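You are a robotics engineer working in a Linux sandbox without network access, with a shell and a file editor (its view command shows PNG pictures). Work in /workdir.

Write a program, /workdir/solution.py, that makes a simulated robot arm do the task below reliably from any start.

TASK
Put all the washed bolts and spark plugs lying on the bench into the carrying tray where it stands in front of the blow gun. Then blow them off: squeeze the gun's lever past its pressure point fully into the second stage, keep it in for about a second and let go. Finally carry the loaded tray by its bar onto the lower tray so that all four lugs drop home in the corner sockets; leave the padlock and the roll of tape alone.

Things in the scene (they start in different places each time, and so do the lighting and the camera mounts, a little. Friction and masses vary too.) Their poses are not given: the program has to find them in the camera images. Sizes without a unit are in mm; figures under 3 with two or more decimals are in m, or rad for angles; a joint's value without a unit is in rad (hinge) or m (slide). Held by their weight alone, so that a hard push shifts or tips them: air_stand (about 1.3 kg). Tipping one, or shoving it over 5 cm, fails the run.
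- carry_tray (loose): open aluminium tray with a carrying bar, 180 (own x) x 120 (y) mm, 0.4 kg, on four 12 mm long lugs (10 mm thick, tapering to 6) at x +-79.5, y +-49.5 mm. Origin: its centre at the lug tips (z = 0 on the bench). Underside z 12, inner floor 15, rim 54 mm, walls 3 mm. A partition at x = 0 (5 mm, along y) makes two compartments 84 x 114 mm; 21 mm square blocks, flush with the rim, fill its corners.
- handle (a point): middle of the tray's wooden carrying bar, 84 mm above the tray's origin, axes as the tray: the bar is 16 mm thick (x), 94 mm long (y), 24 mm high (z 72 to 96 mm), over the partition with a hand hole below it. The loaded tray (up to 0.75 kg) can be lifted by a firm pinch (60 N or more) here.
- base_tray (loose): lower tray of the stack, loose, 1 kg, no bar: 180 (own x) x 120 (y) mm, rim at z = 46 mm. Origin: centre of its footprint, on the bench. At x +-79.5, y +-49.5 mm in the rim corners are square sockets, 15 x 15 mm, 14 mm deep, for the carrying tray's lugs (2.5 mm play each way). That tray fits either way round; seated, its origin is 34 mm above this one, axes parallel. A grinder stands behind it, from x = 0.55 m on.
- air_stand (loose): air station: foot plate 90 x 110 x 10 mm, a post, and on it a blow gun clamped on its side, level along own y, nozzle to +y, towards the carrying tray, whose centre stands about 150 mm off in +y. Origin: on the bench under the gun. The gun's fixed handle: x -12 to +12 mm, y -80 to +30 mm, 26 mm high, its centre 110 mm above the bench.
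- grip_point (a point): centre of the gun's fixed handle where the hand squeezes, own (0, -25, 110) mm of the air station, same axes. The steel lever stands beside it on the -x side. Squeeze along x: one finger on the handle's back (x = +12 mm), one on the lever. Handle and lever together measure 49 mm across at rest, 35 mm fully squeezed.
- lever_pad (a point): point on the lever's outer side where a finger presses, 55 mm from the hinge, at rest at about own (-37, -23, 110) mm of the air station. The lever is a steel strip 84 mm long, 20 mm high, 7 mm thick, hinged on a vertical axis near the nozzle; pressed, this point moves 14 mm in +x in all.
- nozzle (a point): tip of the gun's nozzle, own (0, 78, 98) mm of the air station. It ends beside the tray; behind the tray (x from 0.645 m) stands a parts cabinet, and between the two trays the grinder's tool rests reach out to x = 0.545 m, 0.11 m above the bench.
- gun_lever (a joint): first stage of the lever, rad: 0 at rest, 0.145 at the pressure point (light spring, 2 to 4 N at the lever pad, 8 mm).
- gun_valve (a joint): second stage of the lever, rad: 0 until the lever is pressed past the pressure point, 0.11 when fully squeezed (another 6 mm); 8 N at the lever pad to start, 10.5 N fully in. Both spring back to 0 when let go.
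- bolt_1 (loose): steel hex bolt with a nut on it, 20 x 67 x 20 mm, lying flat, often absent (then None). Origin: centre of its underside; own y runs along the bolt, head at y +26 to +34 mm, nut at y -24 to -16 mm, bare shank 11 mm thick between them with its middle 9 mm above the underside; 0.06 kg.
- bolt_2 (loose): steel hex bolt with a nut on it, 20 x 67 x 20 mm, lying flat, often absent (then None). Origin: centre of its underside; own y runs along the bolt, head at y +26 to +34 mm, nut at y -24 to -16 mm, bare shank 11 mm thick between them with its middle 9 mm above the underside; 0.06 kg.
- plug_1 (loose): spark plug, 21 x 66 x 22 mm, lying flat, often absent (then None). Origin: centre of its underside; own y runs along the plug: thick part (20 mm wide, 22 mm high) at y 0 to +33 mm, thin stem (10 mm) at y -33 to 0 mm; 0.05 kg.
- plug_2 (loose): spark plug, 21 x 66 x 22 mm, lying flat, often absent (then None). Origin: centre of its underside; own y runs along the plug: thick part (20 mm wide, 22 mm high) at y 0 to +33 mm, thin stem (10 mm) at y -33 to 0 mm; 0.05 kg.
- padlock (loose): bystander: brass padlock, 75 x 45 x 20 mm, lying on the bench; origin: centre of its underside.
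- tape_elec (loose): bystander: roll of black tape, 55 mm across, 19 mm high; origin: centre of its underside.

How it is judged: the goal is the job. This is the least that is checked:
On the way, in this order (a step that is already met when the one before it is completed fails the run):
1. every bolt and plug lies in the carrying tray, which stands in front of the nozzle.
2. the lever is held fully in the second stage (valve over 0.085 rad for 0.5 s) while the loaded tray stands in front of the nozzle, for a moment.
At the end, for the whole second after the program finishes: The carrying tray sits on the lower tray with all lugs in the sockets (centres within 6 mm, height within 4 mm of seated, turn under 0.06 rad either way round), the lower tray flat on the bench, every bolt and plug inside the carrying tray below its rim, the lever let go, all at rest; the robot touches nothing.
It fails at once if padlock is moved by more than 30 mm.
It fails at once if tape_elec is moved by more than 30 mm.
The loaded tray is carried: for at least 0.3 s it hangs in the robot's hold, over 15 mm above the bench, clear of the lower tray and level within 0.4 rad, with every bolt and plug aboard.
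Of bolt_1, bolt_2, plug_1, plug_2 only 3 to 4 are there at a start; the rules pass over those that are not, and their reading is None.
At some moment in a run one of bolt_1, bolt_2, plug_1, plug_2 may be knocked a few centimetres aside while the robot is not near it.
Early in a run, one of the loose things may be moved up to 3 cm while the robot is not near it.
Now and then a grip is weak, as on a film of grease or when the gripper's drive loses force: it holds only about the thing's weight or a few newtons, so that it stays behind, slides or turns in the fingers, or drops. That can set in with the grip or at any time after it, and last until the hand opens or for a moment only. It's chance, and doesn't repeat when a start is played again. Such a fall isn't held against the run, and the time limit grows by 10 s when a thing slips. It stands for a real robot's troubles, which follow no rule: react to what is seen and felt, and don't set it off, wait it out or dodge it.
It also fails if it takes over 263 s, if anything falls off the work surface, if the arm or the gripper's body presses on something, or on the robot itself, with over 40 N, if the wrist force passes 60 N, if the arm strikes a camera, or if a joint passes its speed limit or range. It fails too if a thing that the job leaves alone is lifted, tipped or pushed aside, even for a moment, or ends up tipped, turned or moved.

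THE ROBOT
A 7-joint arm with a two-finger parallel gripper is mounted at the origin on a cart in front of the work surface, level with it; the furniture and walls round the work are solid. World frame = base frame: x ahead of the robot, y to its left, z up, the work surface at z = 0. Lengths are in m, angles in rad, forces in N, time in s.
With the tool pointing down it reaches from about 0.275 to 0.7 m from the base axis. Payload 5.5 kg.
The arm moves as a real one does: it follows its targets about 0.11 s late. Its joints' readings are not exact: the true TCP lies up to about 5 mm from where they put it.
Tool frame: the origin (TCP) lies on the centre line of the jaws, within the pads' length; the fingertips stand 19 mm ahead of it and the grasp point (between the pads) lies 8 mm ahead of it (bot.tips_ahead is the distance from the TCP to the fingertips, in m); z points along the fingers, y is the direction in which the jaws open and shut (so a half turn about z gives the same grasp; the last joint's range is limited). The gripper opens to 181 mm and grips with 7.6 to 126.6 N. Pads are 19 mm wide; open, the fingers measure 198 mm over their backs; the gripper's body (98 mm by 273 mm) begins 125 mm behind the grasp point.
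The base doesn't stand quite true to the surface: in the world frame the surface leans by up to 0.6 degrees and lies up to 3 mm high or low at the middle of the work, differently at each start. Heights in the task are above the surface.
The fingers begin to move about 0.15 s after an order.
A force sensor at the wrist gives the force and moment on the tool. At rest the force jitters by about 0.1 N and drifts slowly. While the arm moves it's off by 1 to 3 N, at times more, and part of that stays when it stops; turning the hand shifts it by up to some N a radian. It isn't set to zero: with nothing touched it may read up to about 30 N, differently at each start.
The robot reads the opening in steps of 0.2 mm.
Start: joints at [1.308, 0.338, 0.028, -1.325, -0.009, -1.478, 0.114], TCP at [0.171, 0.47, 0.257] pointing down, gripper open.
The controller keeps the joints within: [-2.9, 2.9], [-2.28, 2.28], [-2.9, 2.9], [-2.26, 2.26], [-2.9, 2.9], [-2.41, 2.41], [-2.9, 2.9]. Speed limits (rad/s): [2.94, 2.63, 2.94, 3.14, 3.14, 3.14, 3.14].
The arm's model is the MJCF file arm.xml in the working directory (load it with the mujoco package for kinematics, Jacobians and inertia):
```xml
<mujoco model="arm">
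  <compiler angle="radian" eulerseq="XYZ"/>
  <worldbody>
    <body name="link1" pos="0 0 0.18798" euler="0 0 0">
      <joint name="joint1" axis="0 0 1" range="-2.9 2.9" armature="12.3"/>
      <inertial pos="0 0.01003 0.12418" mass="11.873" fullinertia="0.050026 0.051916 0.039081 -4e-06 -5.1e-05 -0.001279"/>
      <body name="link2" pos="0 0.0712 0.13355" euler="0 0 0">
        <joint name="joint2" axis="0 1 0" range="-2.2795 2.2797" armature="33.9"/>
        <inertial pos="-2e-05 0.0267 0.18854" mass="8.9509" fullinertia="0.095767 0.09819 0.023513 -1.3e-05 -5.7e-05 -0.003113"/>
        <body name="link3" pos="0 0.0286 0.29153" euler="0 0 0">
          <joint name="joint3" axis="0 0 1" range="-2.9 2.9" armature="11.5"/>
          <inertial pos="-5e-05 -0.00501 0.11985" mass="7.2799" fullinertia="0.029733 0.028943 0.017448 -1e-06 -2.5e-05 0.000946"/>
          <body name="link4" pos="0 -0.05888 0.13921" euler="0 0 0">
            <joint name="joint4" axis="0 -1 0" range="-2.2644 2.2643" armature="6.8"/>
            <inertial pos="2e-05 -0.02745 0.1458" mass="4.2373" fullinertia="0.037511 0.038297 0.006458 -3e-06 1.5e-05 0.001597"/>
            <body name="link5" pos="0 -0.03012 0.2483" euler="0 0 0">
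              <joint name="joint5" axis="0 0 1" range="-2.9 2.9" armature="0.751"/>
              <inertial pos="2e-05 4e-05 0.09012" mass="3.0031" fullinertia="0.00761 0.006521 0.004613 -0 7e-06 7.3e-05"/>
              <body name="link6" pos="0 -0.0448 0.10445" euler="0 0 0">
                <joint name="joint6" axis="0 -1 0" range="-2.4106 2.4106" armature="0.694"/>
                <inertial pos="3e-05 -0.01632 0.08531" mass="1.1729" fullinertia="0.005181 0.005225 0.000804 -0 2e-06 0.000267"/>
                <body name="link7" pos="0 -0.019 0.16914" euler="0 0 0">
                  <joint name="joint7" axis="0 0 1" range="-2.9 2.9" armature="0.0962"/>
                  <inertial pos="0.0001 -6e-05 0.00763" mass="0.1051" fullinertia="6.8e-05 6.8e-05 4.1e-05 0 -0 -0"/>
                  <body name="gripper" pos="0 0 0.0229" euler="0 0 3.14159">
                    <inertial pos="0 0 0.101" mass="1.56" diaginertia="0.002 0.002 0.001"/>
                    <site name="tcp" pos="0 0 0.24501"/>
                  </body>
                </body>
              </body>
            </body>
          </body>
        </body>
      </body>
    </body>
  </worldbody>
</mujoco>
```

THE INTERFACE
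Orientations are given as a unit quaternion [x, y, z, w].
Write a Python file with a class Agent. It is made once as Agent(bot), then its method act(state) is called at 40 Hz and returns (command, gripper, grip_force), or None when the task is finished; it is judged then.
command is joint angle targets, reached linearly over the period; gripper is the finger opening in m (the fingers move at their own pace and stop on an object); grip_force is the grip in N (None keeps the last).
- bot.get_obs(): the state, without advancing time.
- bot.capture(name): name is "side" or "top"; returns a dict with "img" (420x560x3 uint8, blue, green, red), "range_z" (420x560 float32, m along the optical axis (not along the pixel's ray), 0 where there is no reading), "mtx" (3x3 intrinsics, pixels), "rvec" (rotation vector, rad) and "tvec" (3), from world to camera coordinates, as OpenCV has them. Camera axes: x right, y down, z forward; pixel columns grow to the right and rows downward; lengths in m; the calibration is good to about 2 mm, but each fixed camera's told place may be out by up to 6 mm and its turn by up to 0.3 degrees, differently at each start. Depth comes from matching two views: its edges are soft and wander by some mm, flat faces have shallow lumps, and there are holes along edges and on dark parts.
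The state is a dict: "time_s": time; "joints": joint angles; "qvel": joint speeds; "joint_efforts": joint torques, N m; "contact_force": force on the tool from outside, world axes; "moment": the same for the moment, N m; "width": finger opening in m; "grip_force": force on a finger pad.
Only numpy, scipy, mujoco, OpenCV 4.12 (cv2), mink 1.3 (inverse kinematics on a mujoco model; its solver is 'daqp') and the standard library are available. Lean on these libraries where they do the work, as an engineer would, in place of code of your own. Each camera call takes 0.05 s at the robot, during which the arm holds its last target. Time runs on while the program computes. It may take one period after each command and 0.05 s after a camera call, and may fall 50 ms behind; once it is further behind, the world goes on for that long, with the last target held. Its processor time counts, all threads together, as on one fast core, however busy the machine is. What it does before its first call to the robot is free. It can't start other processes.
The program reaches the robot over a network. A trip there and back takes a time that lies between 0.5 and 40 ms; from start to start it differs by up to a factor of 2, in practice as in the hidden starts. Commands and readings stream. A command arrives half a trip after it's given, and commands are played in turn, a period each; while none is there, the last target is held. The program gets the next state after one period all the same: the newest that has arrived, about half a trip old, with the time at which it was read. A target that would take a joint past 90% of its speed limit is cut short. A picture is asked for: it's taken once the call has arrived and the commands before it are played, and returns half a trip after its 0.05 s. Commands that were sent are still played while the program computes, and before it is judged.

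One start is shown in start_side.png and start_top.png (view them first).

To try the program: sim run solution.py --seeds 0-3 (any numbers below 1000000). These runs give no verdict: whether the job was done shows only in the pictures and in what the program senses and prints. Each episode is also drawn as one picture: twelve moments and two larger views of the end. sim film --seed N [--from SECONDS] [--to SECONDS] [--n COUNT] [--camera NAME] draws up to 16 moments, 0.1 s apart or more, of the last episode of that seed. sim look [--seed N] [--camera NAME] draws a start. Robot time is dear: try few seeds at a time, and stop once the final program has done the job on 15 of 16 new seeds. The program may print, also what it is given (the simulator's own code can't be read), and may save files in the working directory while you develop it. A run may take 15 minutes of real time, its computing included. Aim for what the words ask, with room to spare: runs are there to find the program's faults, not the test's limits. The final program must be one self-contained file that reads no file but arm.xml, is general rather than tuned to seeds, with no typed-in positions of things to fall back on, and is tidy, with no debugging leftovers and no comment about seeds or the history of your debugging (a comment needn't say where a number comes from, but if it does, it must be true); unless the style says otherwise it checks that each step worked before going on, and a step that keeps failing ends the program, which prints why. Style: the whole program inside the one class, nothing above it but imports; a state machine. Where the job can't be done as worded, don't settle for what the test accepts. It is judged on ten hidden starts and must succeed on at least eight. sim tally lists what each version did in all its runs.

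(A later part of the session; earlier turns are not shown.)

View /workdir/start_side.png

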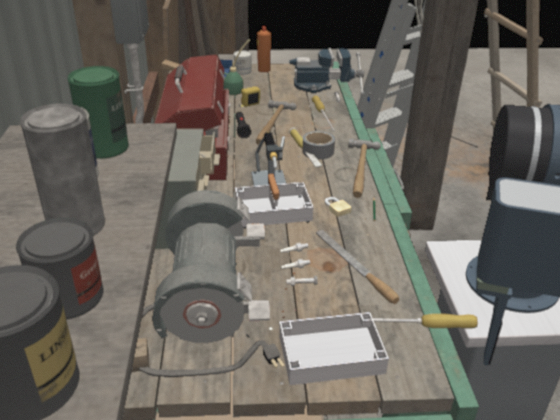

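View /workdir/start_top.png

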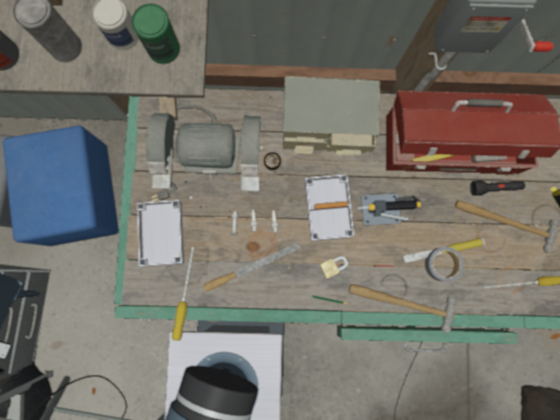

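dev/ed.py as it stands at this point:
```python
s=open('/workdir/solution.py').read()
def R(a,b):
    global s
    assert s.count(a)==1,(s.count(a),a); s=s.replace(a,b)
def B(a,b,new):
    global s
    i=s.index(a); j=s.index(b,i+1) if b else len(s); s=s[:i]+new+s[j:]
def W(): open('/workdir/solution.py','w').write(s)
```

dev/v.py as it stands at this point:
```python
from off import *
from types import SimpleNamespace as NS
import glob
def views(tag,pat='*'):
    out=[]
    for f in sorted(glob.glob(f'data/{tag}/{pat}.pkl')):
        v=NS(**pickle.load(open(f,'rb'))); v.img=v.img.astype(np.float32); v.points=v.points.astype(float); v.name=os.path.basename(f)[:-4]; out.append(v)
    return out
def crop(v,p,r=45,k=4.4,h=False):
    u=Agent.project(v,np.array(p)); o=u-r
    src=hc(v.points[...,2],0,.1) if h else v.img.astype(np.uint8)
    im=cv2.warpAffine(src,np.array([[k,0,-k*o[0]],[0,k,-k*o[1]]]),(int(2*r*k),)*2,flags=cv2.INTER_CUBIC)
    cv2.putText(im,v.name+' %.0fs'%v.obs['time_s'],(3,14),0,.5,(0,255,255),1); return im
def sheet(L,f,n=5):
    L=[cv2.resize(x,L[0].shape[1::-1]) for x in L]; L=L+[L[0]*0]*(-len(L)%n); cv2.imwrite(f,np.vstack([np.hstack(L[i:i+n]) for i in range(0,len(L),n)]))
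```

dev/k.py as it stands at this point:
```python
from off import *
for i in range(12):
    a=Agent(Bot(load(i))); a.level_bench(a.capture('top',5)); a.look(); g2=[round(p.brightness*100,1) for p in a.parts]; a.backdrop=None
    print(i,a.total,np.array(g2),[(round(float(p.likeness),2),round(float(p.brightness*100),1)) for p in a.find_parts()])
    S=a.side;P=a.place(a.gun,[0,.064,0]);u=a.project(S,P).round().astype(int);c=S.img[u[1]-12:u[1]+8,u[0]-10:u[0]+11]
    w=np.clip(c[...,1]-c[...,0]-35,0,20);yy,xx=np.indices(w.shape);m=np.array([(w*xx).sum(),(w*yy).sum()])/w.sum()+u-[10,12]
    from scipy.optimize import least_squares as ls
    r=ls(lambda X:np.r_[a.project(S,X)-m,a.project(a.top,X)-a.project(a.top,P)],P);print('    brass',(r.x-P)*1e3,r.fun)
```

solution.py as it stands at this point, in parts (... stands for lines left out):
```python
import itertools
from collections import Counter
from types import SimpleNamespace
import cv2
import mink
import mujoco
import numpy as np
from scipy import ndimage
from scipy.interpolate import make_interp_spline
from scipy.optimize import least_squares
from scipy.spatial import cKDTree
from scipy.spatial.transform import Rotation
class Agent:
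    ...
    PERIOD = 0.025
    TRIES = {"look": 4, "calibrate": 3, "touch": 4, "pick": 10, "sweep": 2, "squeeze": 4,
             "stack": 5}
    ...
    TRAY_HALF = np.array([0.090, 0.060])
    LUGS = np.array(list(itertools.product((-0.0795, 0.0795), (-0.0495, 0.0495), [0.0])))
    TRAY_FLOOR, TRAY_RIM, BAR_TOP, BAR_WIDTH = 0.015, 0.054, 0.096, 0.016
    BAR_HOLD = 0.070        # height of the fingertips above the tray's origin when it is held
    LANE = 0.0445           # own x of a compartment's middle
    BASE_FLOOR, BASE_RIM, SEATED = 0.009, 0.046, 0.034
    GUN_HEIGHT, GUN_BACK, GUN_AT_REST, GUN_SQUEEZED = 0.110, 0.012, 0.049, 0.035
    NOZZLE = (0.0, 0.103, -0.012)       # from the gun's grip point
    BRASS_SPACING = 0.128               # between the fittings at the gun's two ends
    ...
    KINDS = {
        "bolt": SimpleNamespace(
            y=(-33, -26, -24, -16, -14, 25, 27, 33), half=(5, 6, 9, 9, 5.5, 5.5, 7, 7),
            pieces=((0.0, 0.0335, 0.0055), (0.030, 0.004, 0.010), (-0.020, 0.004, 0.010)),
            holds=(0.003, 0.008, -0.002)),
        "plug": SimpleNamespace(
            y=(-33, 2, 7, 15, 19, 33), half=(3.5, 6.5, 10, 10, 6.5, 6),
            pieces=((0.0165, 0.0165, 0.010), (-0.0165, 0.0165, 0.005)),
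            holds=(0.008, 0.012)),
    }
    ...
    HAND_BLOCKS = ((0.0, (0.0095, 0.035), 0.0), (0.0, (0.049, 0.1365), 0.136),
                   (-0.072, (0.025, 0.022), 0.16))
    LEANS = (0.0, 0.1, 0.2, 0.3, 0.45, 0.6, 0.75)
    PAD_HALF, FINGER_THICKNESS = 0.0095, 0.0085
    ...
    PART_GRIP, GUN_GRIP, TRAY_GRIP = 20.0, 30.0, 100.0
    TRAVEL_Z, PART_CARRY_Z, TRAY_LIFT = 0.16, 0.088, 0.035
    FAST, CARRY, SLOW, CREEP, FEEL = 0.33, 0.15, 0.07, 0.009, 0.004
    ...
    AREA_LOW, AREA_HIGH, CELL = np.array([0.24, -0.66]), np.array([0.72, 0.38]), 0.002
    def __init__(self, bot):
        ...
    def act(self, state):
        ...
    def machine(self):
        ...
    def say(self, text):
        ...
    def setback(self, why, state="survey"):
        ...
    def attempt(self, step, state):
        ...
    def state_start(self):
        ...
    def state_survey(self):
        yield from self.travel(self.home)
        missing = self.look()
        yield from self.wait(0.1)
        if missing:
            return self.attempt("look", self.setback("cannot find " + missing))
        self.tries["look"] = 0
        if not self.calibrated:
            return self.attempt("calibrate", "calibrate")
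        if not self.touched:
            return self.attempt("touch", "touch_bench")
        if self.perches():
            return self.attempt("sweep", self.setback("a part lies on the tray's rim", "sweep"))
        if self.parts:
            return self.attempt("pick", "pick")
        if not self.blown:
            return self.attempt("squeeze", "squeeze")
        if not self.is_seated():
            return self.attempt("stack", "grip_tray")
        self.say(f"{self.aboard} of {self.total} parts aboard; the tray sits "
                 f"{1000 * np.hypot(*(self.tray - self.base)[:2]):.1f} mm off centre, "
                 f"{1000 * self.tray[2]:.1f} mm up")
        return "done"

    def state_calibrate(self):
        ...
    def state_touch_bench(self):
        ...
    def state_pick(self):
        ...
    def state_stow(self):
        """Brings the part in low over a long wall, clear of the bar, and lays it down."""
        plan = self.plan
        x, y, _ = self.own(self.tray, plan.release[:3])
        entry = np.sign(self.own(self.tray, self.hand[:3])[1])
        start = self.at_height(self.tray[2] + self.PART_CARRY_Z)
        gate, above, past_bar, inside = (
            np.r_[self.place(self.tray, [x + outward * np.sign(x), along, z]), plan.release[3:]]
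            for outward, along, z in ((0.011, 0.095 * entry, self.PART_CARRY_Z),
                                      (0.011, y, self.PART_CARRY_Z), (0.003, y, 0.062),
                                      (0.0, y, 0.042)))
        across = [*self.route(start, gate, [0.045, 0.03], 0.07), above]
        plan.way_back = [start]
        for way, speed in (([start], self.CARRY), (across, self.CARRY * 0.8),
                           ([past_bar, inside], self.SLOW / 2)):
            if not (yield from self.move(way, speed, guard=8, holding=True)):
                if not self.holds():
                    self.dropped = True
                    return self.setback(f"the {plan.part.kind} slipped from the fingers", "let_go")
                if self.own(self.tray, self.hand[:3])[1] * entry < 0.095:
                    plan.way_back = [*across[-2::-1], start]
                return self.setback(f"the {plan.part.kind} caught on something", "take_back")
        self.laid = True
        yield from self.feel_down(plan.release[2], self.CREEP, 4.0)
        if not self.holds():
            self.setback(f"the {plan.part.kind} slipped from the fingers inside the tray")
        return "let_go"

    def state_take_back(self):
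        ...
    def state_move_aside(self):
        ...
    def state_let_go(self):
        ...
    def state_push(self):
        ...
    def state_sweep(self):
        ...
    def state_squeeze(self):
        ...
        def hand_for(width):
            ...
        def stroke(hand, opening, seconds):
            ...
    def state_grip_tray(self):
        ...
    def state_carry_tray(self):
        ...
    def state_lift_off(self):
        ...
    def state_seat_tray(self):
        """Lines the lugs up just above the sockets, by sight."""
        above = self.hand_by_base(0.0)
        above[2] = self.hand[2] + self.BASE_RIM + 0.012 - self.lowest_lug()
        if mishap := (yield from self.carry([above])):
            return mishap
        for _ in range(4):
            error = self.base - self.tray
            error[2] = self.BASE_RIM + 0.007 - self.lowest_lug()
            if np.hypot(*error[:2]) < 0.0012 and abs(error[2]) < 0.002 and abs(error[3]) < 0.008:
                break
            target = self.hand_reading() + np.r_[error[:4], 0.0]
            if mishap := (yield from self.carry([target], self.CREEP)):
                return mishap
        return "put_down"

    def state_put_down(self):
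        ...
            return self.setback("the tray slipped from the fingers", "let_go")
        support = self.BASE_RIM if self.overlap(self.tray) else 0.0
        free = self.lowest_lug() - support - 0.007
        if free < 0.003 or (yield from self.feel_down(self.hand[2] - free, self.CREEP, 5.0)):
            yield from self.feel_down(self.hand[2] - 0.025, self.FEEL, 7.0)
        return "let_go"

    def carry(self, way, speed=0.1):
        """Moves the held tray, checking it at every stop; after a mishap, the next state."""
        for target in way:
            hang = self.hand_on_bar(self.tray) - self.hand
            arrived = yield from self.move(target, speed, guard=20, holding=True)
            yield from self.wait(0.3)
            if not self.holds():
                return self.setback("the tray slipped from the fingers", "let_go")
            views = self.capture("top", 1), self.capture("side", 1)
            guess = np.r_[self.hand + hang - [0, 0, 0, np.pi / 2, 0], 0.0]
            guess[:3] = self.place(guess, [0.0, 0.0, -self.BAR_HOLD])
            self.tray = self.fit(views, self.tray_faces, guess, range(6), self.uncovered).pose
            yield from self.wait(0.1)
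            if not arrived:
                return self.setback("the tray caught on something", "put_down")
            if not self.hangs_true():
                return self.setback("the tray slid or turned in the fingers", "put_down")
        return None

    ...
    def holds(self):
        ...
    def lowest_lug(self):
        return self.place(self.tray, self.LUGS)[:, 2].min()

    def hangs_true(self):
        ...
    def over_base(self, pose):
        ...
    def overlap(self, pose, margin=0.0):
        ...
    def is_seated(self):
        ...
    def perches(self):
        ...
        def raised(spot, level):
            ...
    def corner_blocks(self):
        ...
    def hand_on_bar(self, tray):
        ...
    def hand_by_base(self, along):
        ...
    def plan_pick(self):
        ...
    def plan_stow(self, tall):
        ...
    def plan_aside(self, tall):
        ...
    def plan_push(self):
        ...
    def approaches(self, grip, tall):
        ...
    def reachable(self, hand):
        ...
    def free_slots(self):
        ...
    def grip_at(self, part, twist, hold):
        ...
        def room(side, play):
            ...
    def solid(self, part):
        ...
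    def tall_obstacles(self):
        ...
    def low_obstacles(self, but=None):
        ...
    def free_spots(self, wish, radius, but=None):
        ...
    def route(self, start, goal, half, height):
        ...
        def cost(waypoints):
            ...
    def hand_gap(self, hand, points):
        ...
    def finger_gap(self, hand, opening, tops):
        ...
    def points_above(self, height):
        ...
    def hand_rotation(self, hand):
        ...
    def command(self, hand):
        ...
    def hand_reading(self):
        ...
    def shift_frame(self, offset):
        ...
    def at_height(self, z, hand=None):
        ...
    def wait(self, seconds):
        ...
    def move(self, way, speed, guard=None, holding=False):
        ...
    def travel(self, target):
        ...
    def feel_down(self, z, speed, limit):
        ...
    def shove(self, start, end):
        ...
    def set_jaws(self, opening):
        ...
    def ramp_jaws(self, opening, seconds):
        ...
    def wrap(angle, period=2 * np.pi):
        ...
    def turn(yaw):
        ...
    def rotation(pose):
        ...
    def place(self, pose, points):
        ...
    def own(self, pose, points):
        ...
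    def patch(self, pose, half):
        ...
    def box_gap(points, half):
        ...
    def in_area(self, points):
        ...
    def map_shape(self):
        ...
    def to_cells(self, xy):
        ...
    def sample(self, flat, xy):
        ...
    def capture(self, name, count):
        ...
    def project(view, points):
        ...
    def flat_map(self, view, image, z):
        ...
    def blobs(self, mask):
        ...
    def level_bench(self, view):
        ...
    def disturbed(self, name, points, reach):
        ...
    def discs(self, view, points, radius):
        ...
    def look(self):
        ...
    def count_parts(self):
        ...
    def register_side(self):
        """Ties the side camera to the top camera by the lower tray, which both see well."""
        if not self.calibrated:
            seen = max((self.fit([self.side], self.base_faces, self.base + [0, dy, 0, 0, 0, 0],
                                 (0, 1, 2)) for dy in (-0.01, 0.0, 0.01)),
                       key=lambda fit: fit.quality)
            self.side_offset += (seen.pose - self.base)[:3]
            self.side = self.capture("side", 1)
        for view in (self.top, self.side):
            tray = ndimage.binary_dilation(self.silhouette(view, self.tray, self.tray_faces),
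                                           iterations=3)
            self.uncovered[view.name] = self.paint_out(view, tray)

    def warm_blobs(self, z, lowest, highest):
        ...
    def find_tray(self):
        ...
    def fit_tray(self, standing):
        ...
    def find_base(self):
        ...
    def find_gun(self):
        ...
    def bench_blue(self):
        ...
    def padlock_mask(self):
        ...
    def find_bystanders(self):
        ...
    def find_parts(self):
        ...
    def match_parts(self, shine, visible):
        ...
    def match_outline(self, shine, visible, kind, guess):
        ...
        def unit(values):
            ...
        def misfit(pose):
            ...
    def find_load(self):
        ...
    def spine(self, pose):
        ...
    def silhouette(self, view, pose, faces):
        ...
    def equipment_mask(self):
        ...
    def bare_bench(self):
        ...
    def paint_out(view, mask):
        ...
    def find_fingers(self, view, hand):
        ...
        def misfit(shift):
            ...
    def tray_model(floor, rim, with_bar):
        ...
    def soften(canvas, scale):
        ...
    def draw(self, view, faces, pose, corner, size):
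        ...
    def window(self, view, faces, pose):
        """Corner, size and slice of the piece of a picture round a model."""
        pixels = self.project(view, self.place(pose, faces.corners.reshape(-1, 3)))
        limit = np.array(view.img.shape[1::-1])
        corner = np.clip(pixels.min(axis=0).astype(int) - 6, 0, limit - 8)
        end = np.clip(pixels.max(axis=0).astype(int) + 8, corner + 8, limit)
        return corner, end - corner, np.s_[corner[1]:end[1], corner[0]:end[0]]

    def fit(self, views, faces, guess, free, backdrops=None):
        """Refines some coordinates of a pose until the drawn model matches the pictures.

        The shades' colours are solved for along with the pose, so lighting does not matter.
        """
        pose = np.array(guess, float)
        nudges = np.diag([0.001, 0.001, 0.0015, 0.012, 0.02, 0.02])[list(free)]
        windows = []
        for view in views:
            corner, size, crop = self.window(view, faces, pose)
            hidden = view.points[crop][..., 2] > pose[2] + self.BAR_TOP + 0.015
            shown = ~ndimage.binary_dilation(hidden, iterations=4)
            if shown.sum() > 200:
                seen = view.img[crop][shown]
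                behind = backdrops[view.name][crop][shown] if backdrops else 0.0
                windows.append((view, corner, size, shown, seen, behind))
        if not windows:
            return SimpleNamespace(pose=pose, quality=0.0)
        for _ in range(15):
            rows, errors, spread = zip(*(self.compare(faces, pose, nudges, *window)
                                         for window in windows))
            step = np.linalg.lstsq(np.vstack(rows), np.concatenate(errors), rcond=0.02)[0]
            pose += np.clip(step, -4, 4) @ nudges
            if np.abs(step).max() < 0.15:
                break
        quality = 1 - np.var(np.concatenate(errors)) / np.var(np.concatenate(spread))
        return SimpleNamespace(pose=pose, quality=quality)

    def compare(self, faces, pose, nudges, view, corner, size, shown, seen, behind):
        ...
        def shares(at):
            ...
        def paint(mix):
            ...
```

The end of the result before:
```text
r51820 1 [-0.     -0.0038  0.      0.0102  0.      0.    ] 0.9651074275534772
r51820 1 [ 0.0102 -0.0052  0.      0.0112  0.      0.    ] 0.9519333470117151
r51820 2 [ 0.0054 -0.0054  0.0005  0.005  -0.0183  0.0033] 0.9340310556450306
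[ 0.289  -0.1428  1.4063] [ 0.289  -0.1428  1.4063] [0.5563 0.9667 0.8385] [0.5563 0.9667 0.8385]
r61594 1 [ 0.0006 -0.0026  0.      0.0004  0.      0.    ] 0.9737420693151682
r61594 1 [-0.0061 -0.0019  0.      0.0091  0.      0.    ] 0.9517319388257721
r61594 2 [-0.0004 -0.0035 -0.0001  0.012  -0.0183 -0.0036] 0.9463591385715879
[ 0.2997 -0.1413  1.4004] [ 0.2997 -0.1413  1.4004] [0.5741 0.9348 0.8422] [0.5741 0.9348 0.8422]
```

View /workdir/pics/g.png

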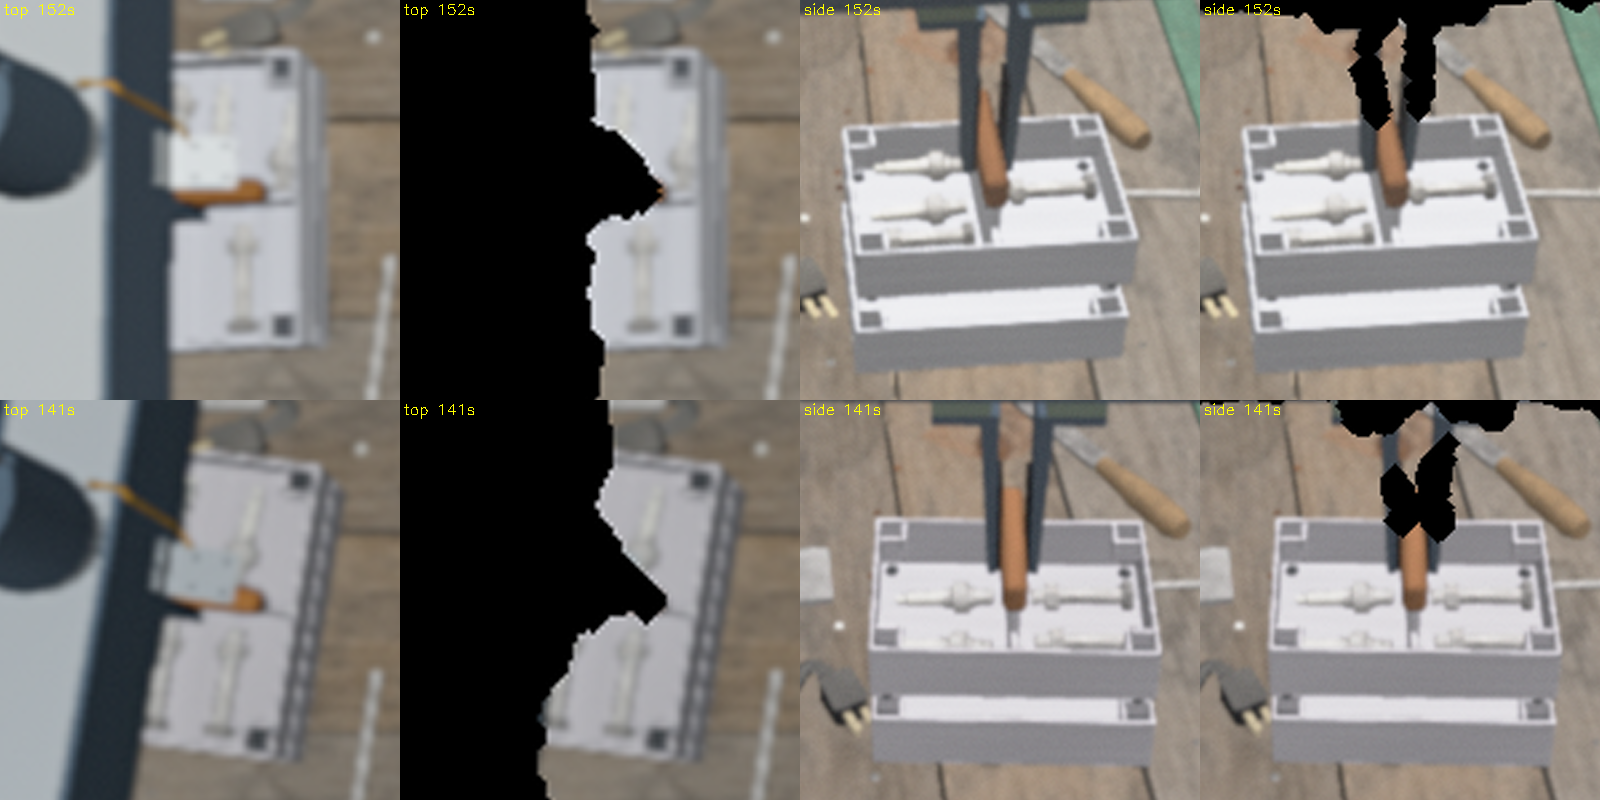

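```bash
cd /workdir/dev; cat > p16.py <<'E'
from ed import *
B("            seen = max((self.fit([self.side]","            self.side_offset +=",'''            rough = self.search(self.side, self.base_faces, self.base)
            seen = self.fit([self.side], self.base_faces, rough, (0, 1, 2))
''')
R('''    def fit(self''','''    def search(self, view, faces, guess, reach=15):
        """Slides a drawn model over a picture; the pose, level with the guess, that fits best."""
        corner, size, _ = self.window(view, faces, guess)
        shades = orth(self.draw(view, faces, guess, corner, size).reshape(-1, 8))
        padded = np.pad(view.img, ((reach, reach), (reach, reach), (0, 0)), mode="edge")

        def misfit(shift):
            u, v = corner + shift + reach
            seen = padded[v:v + size[1], u:u + size[0]].reshape(-1, 3)
            return np.sum((seen - shades @ (shades.T @ seen)) ** 2)

        shift = min(itertools.product(range(-reach, reach + 1), repeat=2), key=misfit)
        ray = np.linalg.solve(view.matrix, [*self.project(view, guess[:3]) + shift, 1.0])
        return np.r_[view.eye + ray * (guess[2] - view.eye[2]) / ray[2], guess[3:]]

    def fit(self''')
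R("from scipy.optimize","from scipy.linalg import orth\nfrom scipy.optimize")
R('''            if mishap := (yield from self.carry([target], self.CREEP)):''','''            if mishap := (yield from self.carry([target], self.CREEP, guard=8)):''')
R("def carry(self, way, speed=0.1)","def carry(self, way, speed=0.1, guard=20)")
R("speed, guard=20, holding=True)","speed, guard, holding=True)")
R('''        return self.place(self.tray, self.LUGS)[:, 2].min()
''','''        """Height of the held tray's lugs, by sight or by the arm, whichever says lower."""
        return min(self.place(self.tray, self.LUGS)[:, 2].min(),
                   self.hand[2] - self.BAR_HOLD + 0.002)
''')
R('''            return self.attempt("stack", "grip_tray")''','''            if self.tries["stack"]:
                self.setback("the tray does not sit in the sockets")
            return self.attempt("stack", "grip_tray")''')
R('''        if self.parts:
            return''','''        if self.parts:
            self.trouble = self.trouble or "parts still lie on the bench"
            return''')
R('''        self.laid = True
''','''        self.laid, self.trouble = True, ""
''')
W()
E
python p16.py; cd ..; export OMP_NUM_THREADS=1 OPENBLAS_NUM_THREADS=1; cat > dev/n.py <<'E'
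from v import *
import copy
rng=np.random.default_rng(0); D=[]
for i in range(12):
    a=Agent(Bot(load(i))); a.calibrated=True; a.level_bench(a.capture('top',5)); a.look(); D.append((i,a.side,a.base))
for tag in glob.glob('data/r*'):
    V=views(tag[5:],'00[1-6]*'); D.append((tag,V[2],V[-1].base))
for n,side,base in D:
    out=[];t=time.process_time()
    for d in (np.zeros(3),rng.uniform(-.008,.008,3),rng.uniform(-.008,.008,3)):
        s=copy.copy(side); s.eye=s.eye+d; s.points=s.points+d
        f=a.fit([s],a.base_faces,a.search(s,a.base_faces,base),(0,1,2)); out.append(((f.pose-base)[:3]-d)*1e3)
    print(n,np.round(out,1).tolist(),round(f.quality,3),'yaw',round(a.fit([s],a.base_faces,f.pose,(0,1,3)).pose[3]-base[3],3),round((time.process_time()-t)/3,2))
E
python dev/n.py;python dev/mk.py dev/short.py; sim run dev/dbg.py --seeds 204,207 | sed 's/gun \[[^]]*\]//' | grep -v "pick" | cut -c1-200
```

```text
0 [[-6.4, 4.6, -8.2], [-6.4, 4.6, -8.2], [-6.4, 4.5, -8.3]] 0.973 yaw 0.006 0.26
1 [[3.7, -6.0, -3.8], [3.6, -6.4, -4.1], [3.7, -6.0, -3.8]] 0.968 yaw -0.001 0.25
2 [[1.6, 1.9, -16.3], [1.5, 1.5, -16.7], [1.5, 1.6, -16.5]] 0.961 yaw 0.003 0.37
3 [[1.0, 5.1, -4.9], [1.0, 5.3, -4.6], [0.9, 4.9, -5.0]] 0.976 yaw 0.002 0.32
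4 [[3.9, -10.8, 6.3], [3.9, -11.0, 6.1], [3.9, -11.0, 6.0]] 0.981 yaw 0.004 0.32
5 [[-0.4, 2.6, -3.5], [-0.5, 2.4, -3.8], [-0.5, 2.1, -4.1]] 0.977 yaw 0.01 0.34
6 [[1.8, 4.1, 1.4], [1.7, 4.0, 1.3], [1.9, 4.8, 2.2]] 0.976 yaw -0.005 0.26
7 [[1.3, 3.3, 0.8], [1.5, 4.4, 1.9], [1.3, 3.0, 0.5]] 0.978 yaw -0.001 0.15
8 [[-0.9, 1.4, -4.4], [-1.0, 1.0, -4.7], [-0.9, 1.5, -4.3]] 0.983 yaw 0.001 0.24
9 [[-4.3, 2.8, -11.0], [-4.3, 3.0, -10.8], [-4.4, 2.6, -11.2]] 0.97 yaw 0.012 0.34
10 [[-0.4, 4.2, -0.2], [-0.3, 4.4, 0.0], [-0.7, 2.8, -1.6]] 0.976 yaw 0.002 0.21
11 [[16.0, -3.0, -5.5], [15.9, -3.7, -6.0], [16.0, -3.4, -5.8]] 0.96 yaw 0.0 0.26
data/r62023 [[-6.4, 4.6, -8.2], [-6.4, 4.5, -8.3], [-6.5, 4.3, -8.5]] 0.973 yaw 0.007 0.26
data/r61944 [[-3.1, -6.6, 1.4], [-3.1, -6.8, 1.2], [-3.1, -6.8, 1.2]] 0.976 yaw 0.002 0.19
data/r23312 [[-0.3, 4.3, -0.2], [-0.5, 3.3, -1.2], [-0.5, 3.4, -1.1]] 0.976 yaw 0.002 0.21
data/r45420 [[3.8, -5.5, -3.0], [3.7, -6.0, -3.6], [2.8, -10.0, -7.6]] 0.97 yaw 0.001 0.22
data/r08619 [[3.8, -11.1, 6.1], [3.9, -11.0, 6.2], [3.9, -11.0, 6.1]] 0.98 yaw 0.004 0.28
data/r51820 [[12.7, 8.4, -5.4], [12.8, 8.5, -5.2], [12.5, 7.4, -6.4]] 0.98 yaw 0.01 0.26
data/r42307 [[1.6, 2.9, 0.1], [1.8, 4.2, 1.4], [2.0, 5.4, 2.7]] 0.976 yaw -0.005 0.19
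data/r46981 [[1.2, 3.1, 0.7], [1.2, 3.0, 0.6], [1.8, 5.4, 3.1]] 0.978 yaw -0.002 0.25
data/r48117 [[-0.9, 1.6, -4.2], [-1.1, 0.6, -5.2], [-0.9, 1.5, -4.3]] 0.983 yaw 0.001 0.28
data/r30159 [[1.5, 1.6, -16.7], [1.8, 2.7, -15.6], [1.5, 1.3, -16.9]] 0.961 yaw 0.004 0.39
data/r61594 [[-8.3, 5.8, 0.0], [-8.1, 6.5, 0.8], [-8.4, 5.3, -0.5]] 0.972 yaw 0.006 0.17
data/r10129 [[0.9, 4.6, -5.2], [0.8, 4.6, -5.3], [0.9, 5.0, -4.9]] 0.975 yaw 0.002 0.34
seed 204: ran (152.74 s, 5.1 s of it while the program computed)
  peaks (forces smoothed over 0.04 s; joint_speed as a share of its limit): {'wrist_N': 13.9, 'joint_speed': 0.66}
  printed:
    TAG r61594
    side [-0.0083  0.0058  0.    ]
    [  1.7 s] survey -> calibrate aboard 0/4 area 0 tray [ 0.5316 -0.2962  0.     -0.0938  0.      0.    ] base [ 0.4348  0.1925 -0.1359]  [('plug', [0.487, -0.085, 1.628], 0.98), ('plug', [0.461, -0.
    [ 15.4 s] touch_bench -> survey [-0.0022  0.0077  0.0038]
    [104.8 s] survey -> squeeze aboard 4/4 area 2328 tray [ 0.5316 -0.2962  0.     -0.0942  0.      0.    ] base [ 0.4348  0.1925 -0.1359]  []
    [121.8 s] survey -> grip_tray aboard 4/4 area 2304 tray [ 0.5317 -0.2963  0.     -0.0943  0.      0.    ] base [ 0.4347  0.1925 -0.1364]  []
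    [130.4 s]    held: at [ 0.5299 -0.2969  0.0321] slip [ 0.0016 -0.0001  0.0033 -0.0061  0.012 ] pitch 0.008 q 0.912
    [132.7 s]    held: at [ 0.4344 -0.1947  0.0329] slip [ 0.0012 -0.0003  0.002  -0.0075  0.0084] pitch 0.010 q 0.905
    [136.0 s]    held: at [0.4129 0.0414 0.0348] slip [ 0.0001  0.0016 -0.0001 -0.0033  0.0084] pitch 0.008 q 0.949
    [137.3 s]    held: at [0.4135 0.0414 0.0595] slip [ 0.0004  0.002   0.0008 -0.0002  0.0088] pitch 0.007 q 0.947
    [139.6 s]    held: at [0.4348 0.1896 0.0594] slip [-0.0008  0.0024  0.0001 -0.0041  0.0085] pitch 0.005 q 0.959
    [141.0 s]    held: at [0.4351 0.1934 0.0543] slip [-0.0011  0.0021 -0.0005 -0.0023  0.0053] pitch 0.004 q 0.957
    [146.4 s] put_down -> let_go contact [ 0.4347  0.195   0.1048  1.4302 -0.0002]
    [151.1 s] 4 of 4 parts aboard; the tray sits 0.2 mm off centre, 34.3 mm up
    [151.1 s] survey -> done aboard 4/4 area 2620 tray [ 0.4346  0.1924  0.0343 -0.1365  0.0002  0.006 ] base [ 0.4347  0.1925 -0.1364]  []
    [151.1 s] job done
seed 207: ran (154.13 s, 5.95 s of it while the program computed)
  peaks (forces smoothed over 0.04 s; joint_speed as a share of its limit): {'wrist_N': 13.64, 'joint_speed': 0.66}
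  printed:
    TAG r51820
    side [ 0.0127  0.0084 -0.0054]
    [  1.9 s] survey -> calibrate aboard 0/4 area 0 tray [ 0.5179 -0.2978  0.     -0.0154  0.      0.    ] base [0.4129 0.2037 0.0216]  [('bolt', [0.462, -0.138, 1.579], 0.96), ('plug', [0.461, -0.076
    [ 15.2 s] touch_bench -> survey [ 0.0108  0.0034 -0.0031]
    [105.4 s] survey -> squeeze aboard 4/4 area 2512 tray [ 0.5175 -0.2985  0.     -0.0231  0.      0.    ] base [0.4129 0.2037 0.0215]  []
    [122.4 s] survey -> grip_tray aboard 4/4 area 2508 tray [ 0.5175 -0.2985  0.     -0.0234  0.      0.    ] base [0.4129 0.2037 0.0216]  []
    [131.3 s]    held: at [ 0.5163 -0.2926  0.0402] slip [ 0.0004 -0.0078 -0.0047 -0.0062  0.0161] pitch 0.011 q 0.889
    [134.2 s]    held: at [ 0.4248 -0.1603  0.0359] slip [ 0.001   0.001  -0.0006 -0.0024  0.0153] pitch 0.015 q 0.897
    [137.2 s]    held: at [0.4147 0.0499 0.0357] slip [ 0.0015  0.0034 -0.0007 -0.0039  0.0125] pitch 0.007 q 0.944
    [138.5 s]    held: at [0.415  0.0501 0.061 ] slip [ 0.001   0.0031 -0.0007 -0.0056  0.0138] pitch 0.004 q 0.940
    [140.9 s]    held: at [0.412  0.1983 0.0587] slip [ 0.0006  0.0043 -0.0008 -0.0074  0.014 ] pitch 0.005 q 0.959
    [142.4 s]    held: at [0.4128 0.2034 0.0542] slip [ 0.001   0.0048 -0.0008 -0.0078  0.0145] pitch 0.004 q 0.957
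    [148.1 s] put_down -> let_go contact [ 0.4139  0.2091  0.1029  1.5853 -0.    ]
    [152.5 s] 4 of 4 parts aboard; the tray sits 0.7 mm off centre, 33.9 mm up
    [152.5 s] survey -> done aboard 4/4 area 2732 tray [ 0.4131  0.2044  0.0339  0.0217 -0.0048  0.0023] base [0.4129 0.2037 0.0216]  []
    [152.5 s] job done
seed 204 drawn, picture: /workdir/pics/film_53_204.png
seed 207 drawn, picture: /workdir/pics/film_53_207.png
2 run
```

```bash
cd /workdir && awk 'length>100' solution.py; wc -l solution.py; md5sum solution.py; sim run solution.py --seeds 300-307 2>&1 | tail -150
```

```text
1296 solution.py
e8b3af342b489fd91e14837195263125  solution.py
seed 300: ran (153.28 s, 4.71 s of it while the program computed)
  peaks (forces smoothed over 0.04 s; joint_speed as a share of its limit): {'wrist_N': 14.12, 'joint_speed': 0.66}
  printed:
    [151.7 s] 4 of 4 parts aboard; the tray sits 1.2 mm off centre, 34.4 mm up
    [151.7 s] job done
seed 301: ran (156.6 s, 5.98 s of it while the program computed)
  peaks (forces smoothed over 0.04 s; joint_speed as a share of its limit): {'wrist_N': 11.86, 'joint_speed': 0.66}
  printed:
    [155.0 s] 4 of 4 parts aboard; the tray sits 0.5 mm off centre, 34.4 mm up
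    [155.0 s] job done
seed 302: ran (154.73 s, 5.34 s of it while the program computed)
  peaks (forces smoothed over 0.04 s; joint_speed as a share of its limit): {'wrist_N': 13.18, 'joint_speed': 0.67}
  printed:
    [153.1 s] 4 of 4 parts aboard; the tray sits 0.7 mm off centre, 34.1 mm up
    [153.1 s] job done
seed 303: ran (171.96 s, 5.38 s of it while the program computed)
  peaks (forces smoothed over 0.04 s; joint_speed as a share of its limit): {'wrist_N': 13.63, 'joint_speed': 0.67}
  printed:
    [170.3 s] 4 of 4 parts aboard; the tray sits 0.6 mm off centre, 34.3 mm up
    [170.3 s] job done
seed 304: ran (152.03 s, 5.38 s of it while the program computed)
  peaks (forces smoothed over 0.04 s; joint_speed as a share of its limit): {'wrist_N': 10.79, 'joint_speed': 0.66}
  printed:
    [150.4 s] 4 of 4 parts aboard; the tray sits 1.4 mm off centre, 34.0 mm up
    [150.4 s] job done
seed 305: ran (132.34 s, 4.95 s of it while the program computed)
  peaks (forces smoothed over 0.04 s; joint_speed as a share of its limit): {'wrist_N': 11.92, 'joint_speed': 0.66}
  printed:
    [130.7 s] 3 of 3 parts aboard; the tray sits 0.9 mm off centre, 34.1 mm up
    [130.7 s] job done
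seed 306: ran (154.66 s, 5.97 s of it while the program computed)
  peaks (forces smoothed over 0.04 s; joint_speed as a share of its limit): {'wrist_N': 14.82, 'joint_speed': 0.69}
  printed:
    [ 10.6 s] something lies where the bench was bare
    [ 35.5 s] the bolt slipped from the fingers
    [153.0 s] 3 of 3 parts aboard; the tray sits 0.9 mm off centre, 34.1 mm up
    [153.0 s] job done
seed 307: ran (132.04 s, 4.08 s of it while the program computed)
  peaks (forces smoothed over 0.04 s; joint_speed as a share of its limit): {'wrist_N': 12.63, 'joint_speed': 0.65}
  printed:
    [130.4 s] 3 of 3 parts aboard; the tray sits 0.6 mm off centre, 33.9 mm up
    [130.4 s] job done
seed 300 drawn, picture: /workdir/pics/film_61_300.png
seed 301 drawn, picture: /workdir/pics/film_61_301.png
seed 302 drawn, picture: /workdir/pics/film_61_302.png
seed 303 drawn, picture: /workdir/pics/film_61_303.png
seed 304 drawn, picture: /workdir/pics/film_61_304.png
seed 305 drawn, picture: /workdir/pics/film_61_305.png
seed 306 drawn, picture: /workdir/pics/film_61_306.png
seed 307 drawn, picture: /workdir/pics/film_61_307.png
8 run
```

View /workdir/pics/film_61_305.png

View /workdir/pics/film_61_306.png

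View /workdir/pics/film_61_307.png

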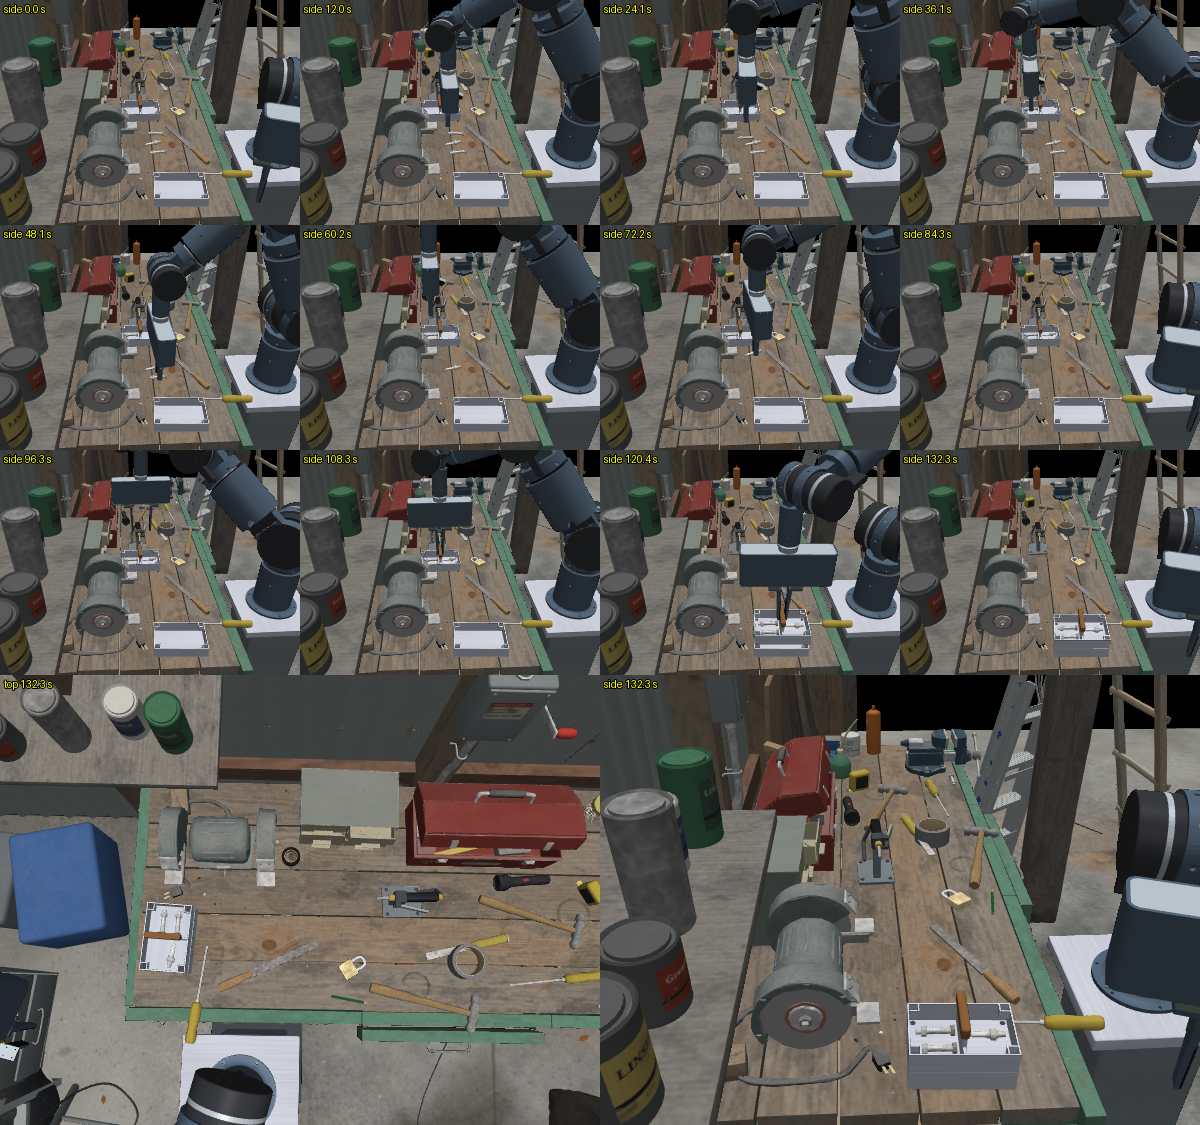

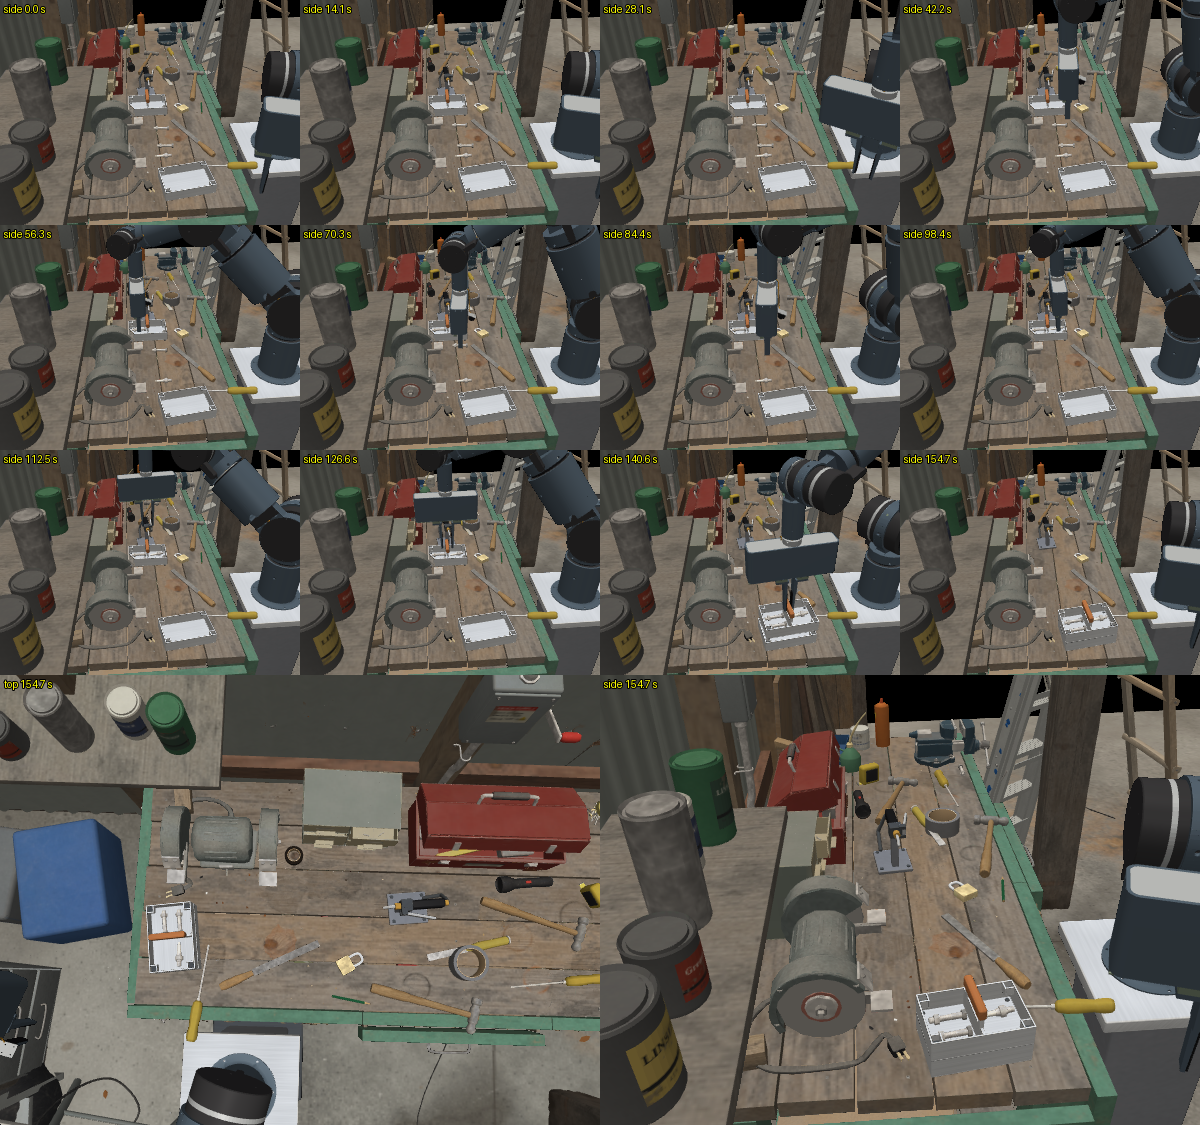

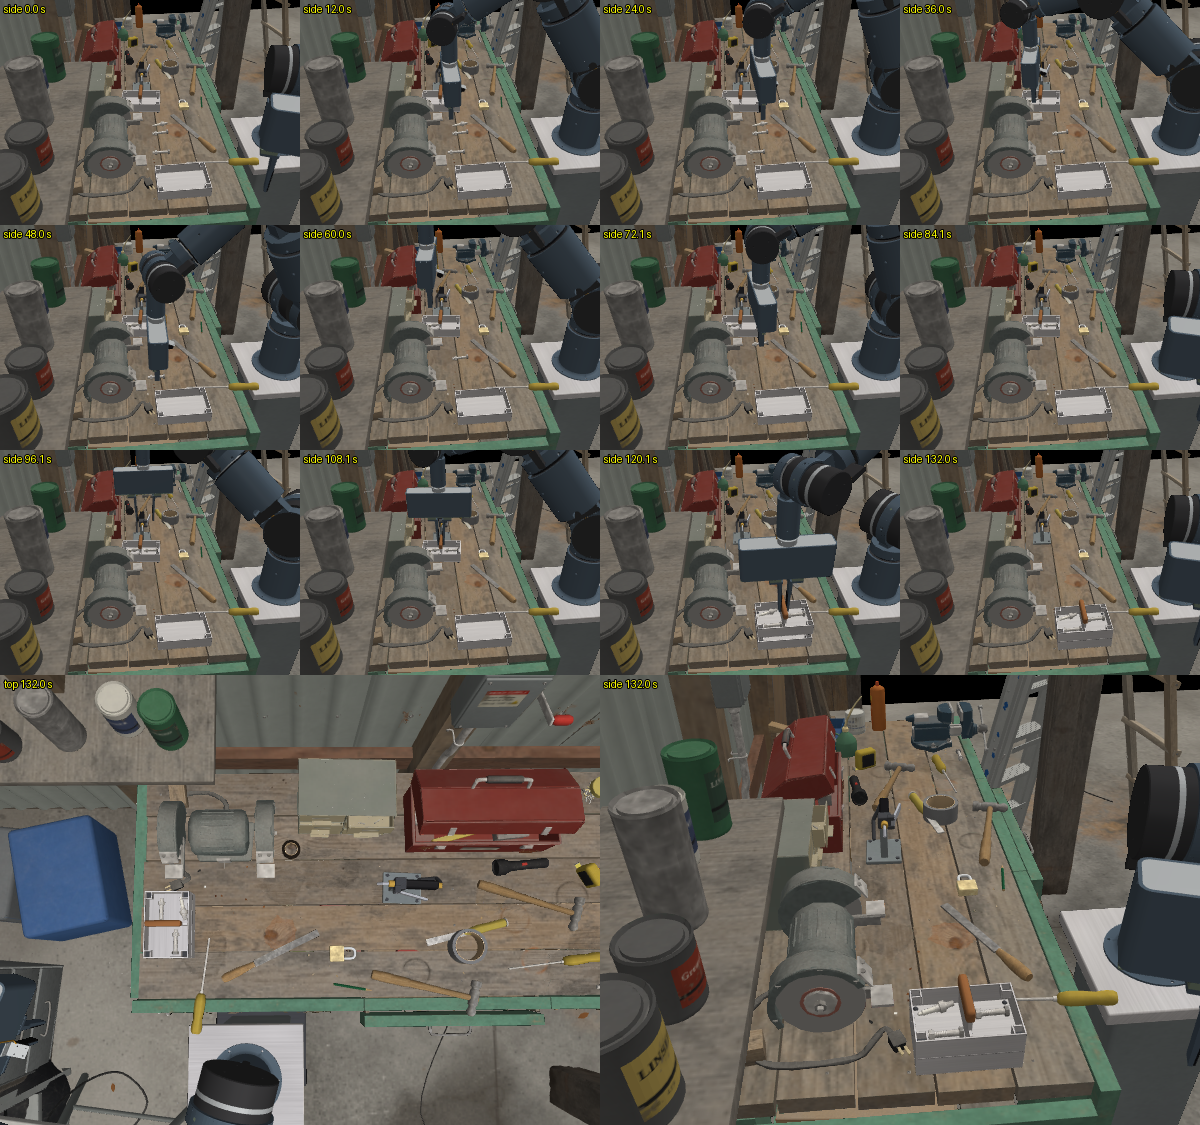

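```bash
cd /workdir && sim run solution.py --seeds 308-315 2>&1 | tail -150
```

```text
seed 308: ran (157.29 s, 6.17 s of it while the program computed)
  peaks (forces smoothed over 0.04 s; joint_speed as a share of its limit): {'wrist_N': 12.72, 'joint_speed': 0.67}
  printed:
    [155.7 s] 4 of 4 parts aboard; the tray sits 1.1 mm off centre, 34.0 mm up
    [155.7 s] job done
seed 309: ran (133.82 s, 4.78 s of it while the program computed)
  peaks (forces smoothed over 0.04 s; joint_speed as a share of its limit): {'wrist_N': 14.72, 'joint_speed': 0.69}
  printed:
    [132.2 s] 3 of 3 parts aboard; the tray sits 0.8 mm off centre, 34.4 mm up
    [132.2 s] job done
seed 310: ran (155.94 s, 5.95 s of it while the program computed)
  peaks (forces smoothed over 0.04 s; joint_speed as a share of its limit): {'wrist_N': 14.2, 'joint_speed': 0.65}
  printed:
    [154.3 s] 4 of 4 parts aboard; the tray sits 0.1 mm off centre, 34.4 mm up
    [154.3 s] job done
seed 311: ran (186.17 s, 6.24 s of it while the program computed)
  peaks (forces smoothed over 0.04 s; joint_speed as a share of its limit): {'wrist_N': 13.82, 'joint_speed': 0.67}
  printed:
    [184.6 s] 4 of 4 parts aboard; the tray sits 1.0 mm off centre, 34.0 mm up
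    [184.6 s] job done
seed 312: ran (155.17 s, 5.54 s of it while the program computed)
  peaks (forces smoothed over 0.04 s; joint_speed as a share of its limit): {'wrist_N': 12.19, 'joint_speed': 0.64}
  printed:
    [153.6 s] 4 of 4 parts aboard; the tray sits 1.1 mm off centre, 34.2 mm up
    [153.6 s] job done
seed 313: ran (146.11 s, 4.62 s of it while the program computed)
  peaks (forces smoothed over 0.04 s; joint_speed as a share of its limit): {'wrist_N': 13.56, 'joint_speed': 0.67}
  printed:
    [ 51.7 s] the bolt slipped from the fingers
    [144.5 s] 3 of 3 parts aboard; the tray sits 1.0 mm off centre, 34.2 mm up
    [144.5 s] job done
seed 314: ran (153.64 s, 4.66 s of it while the program computed)
  peaks (forces smoothed over 0.04 s; joint_speed as a share of its limit): {'wrist_N': 13.94, 'joint_speed': 0.66}
  printed:
    [152.0 s] 4 of 4 parts aboard; the tray sits 1.5 mm off centre, 34.1 mm up
    [152.0 s] job done
seed 315: ran (154.26 s, 5.62 s of it while the program computed)
  peaks (forces smoothed over 0.04 s; joint_speed as a share of its limit): {'wrist_N': 12.64, 'joint_speed': 0.66}
  printed:
    [152.7 s] 4 of 4 parts aboard; the tray sits 0.1 mm off centre, 34.3 mm up
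    [152.7 s] job done
seed 308 drawn, picture: /workdir/pics/film_69_308.png
seed 309 drawn, picture: /workdir/pics/film_69_309.png
seed 310 drawn, picture: /workdir/pics/film_69_310.png
seed 311 drawn, picture: /workdir/pics/film_69_311.png
seed 312 drawn, picture: /workdir/pics/film_69_312.png
seed 313 drawn, picture: /workdir/pics/film_69_313.png
seed 314 drawn, picture: /workdir/pics/film_69_314.png
seed 315 drawn, picture: /workdir/pics/film_69_315.png
8 run
```

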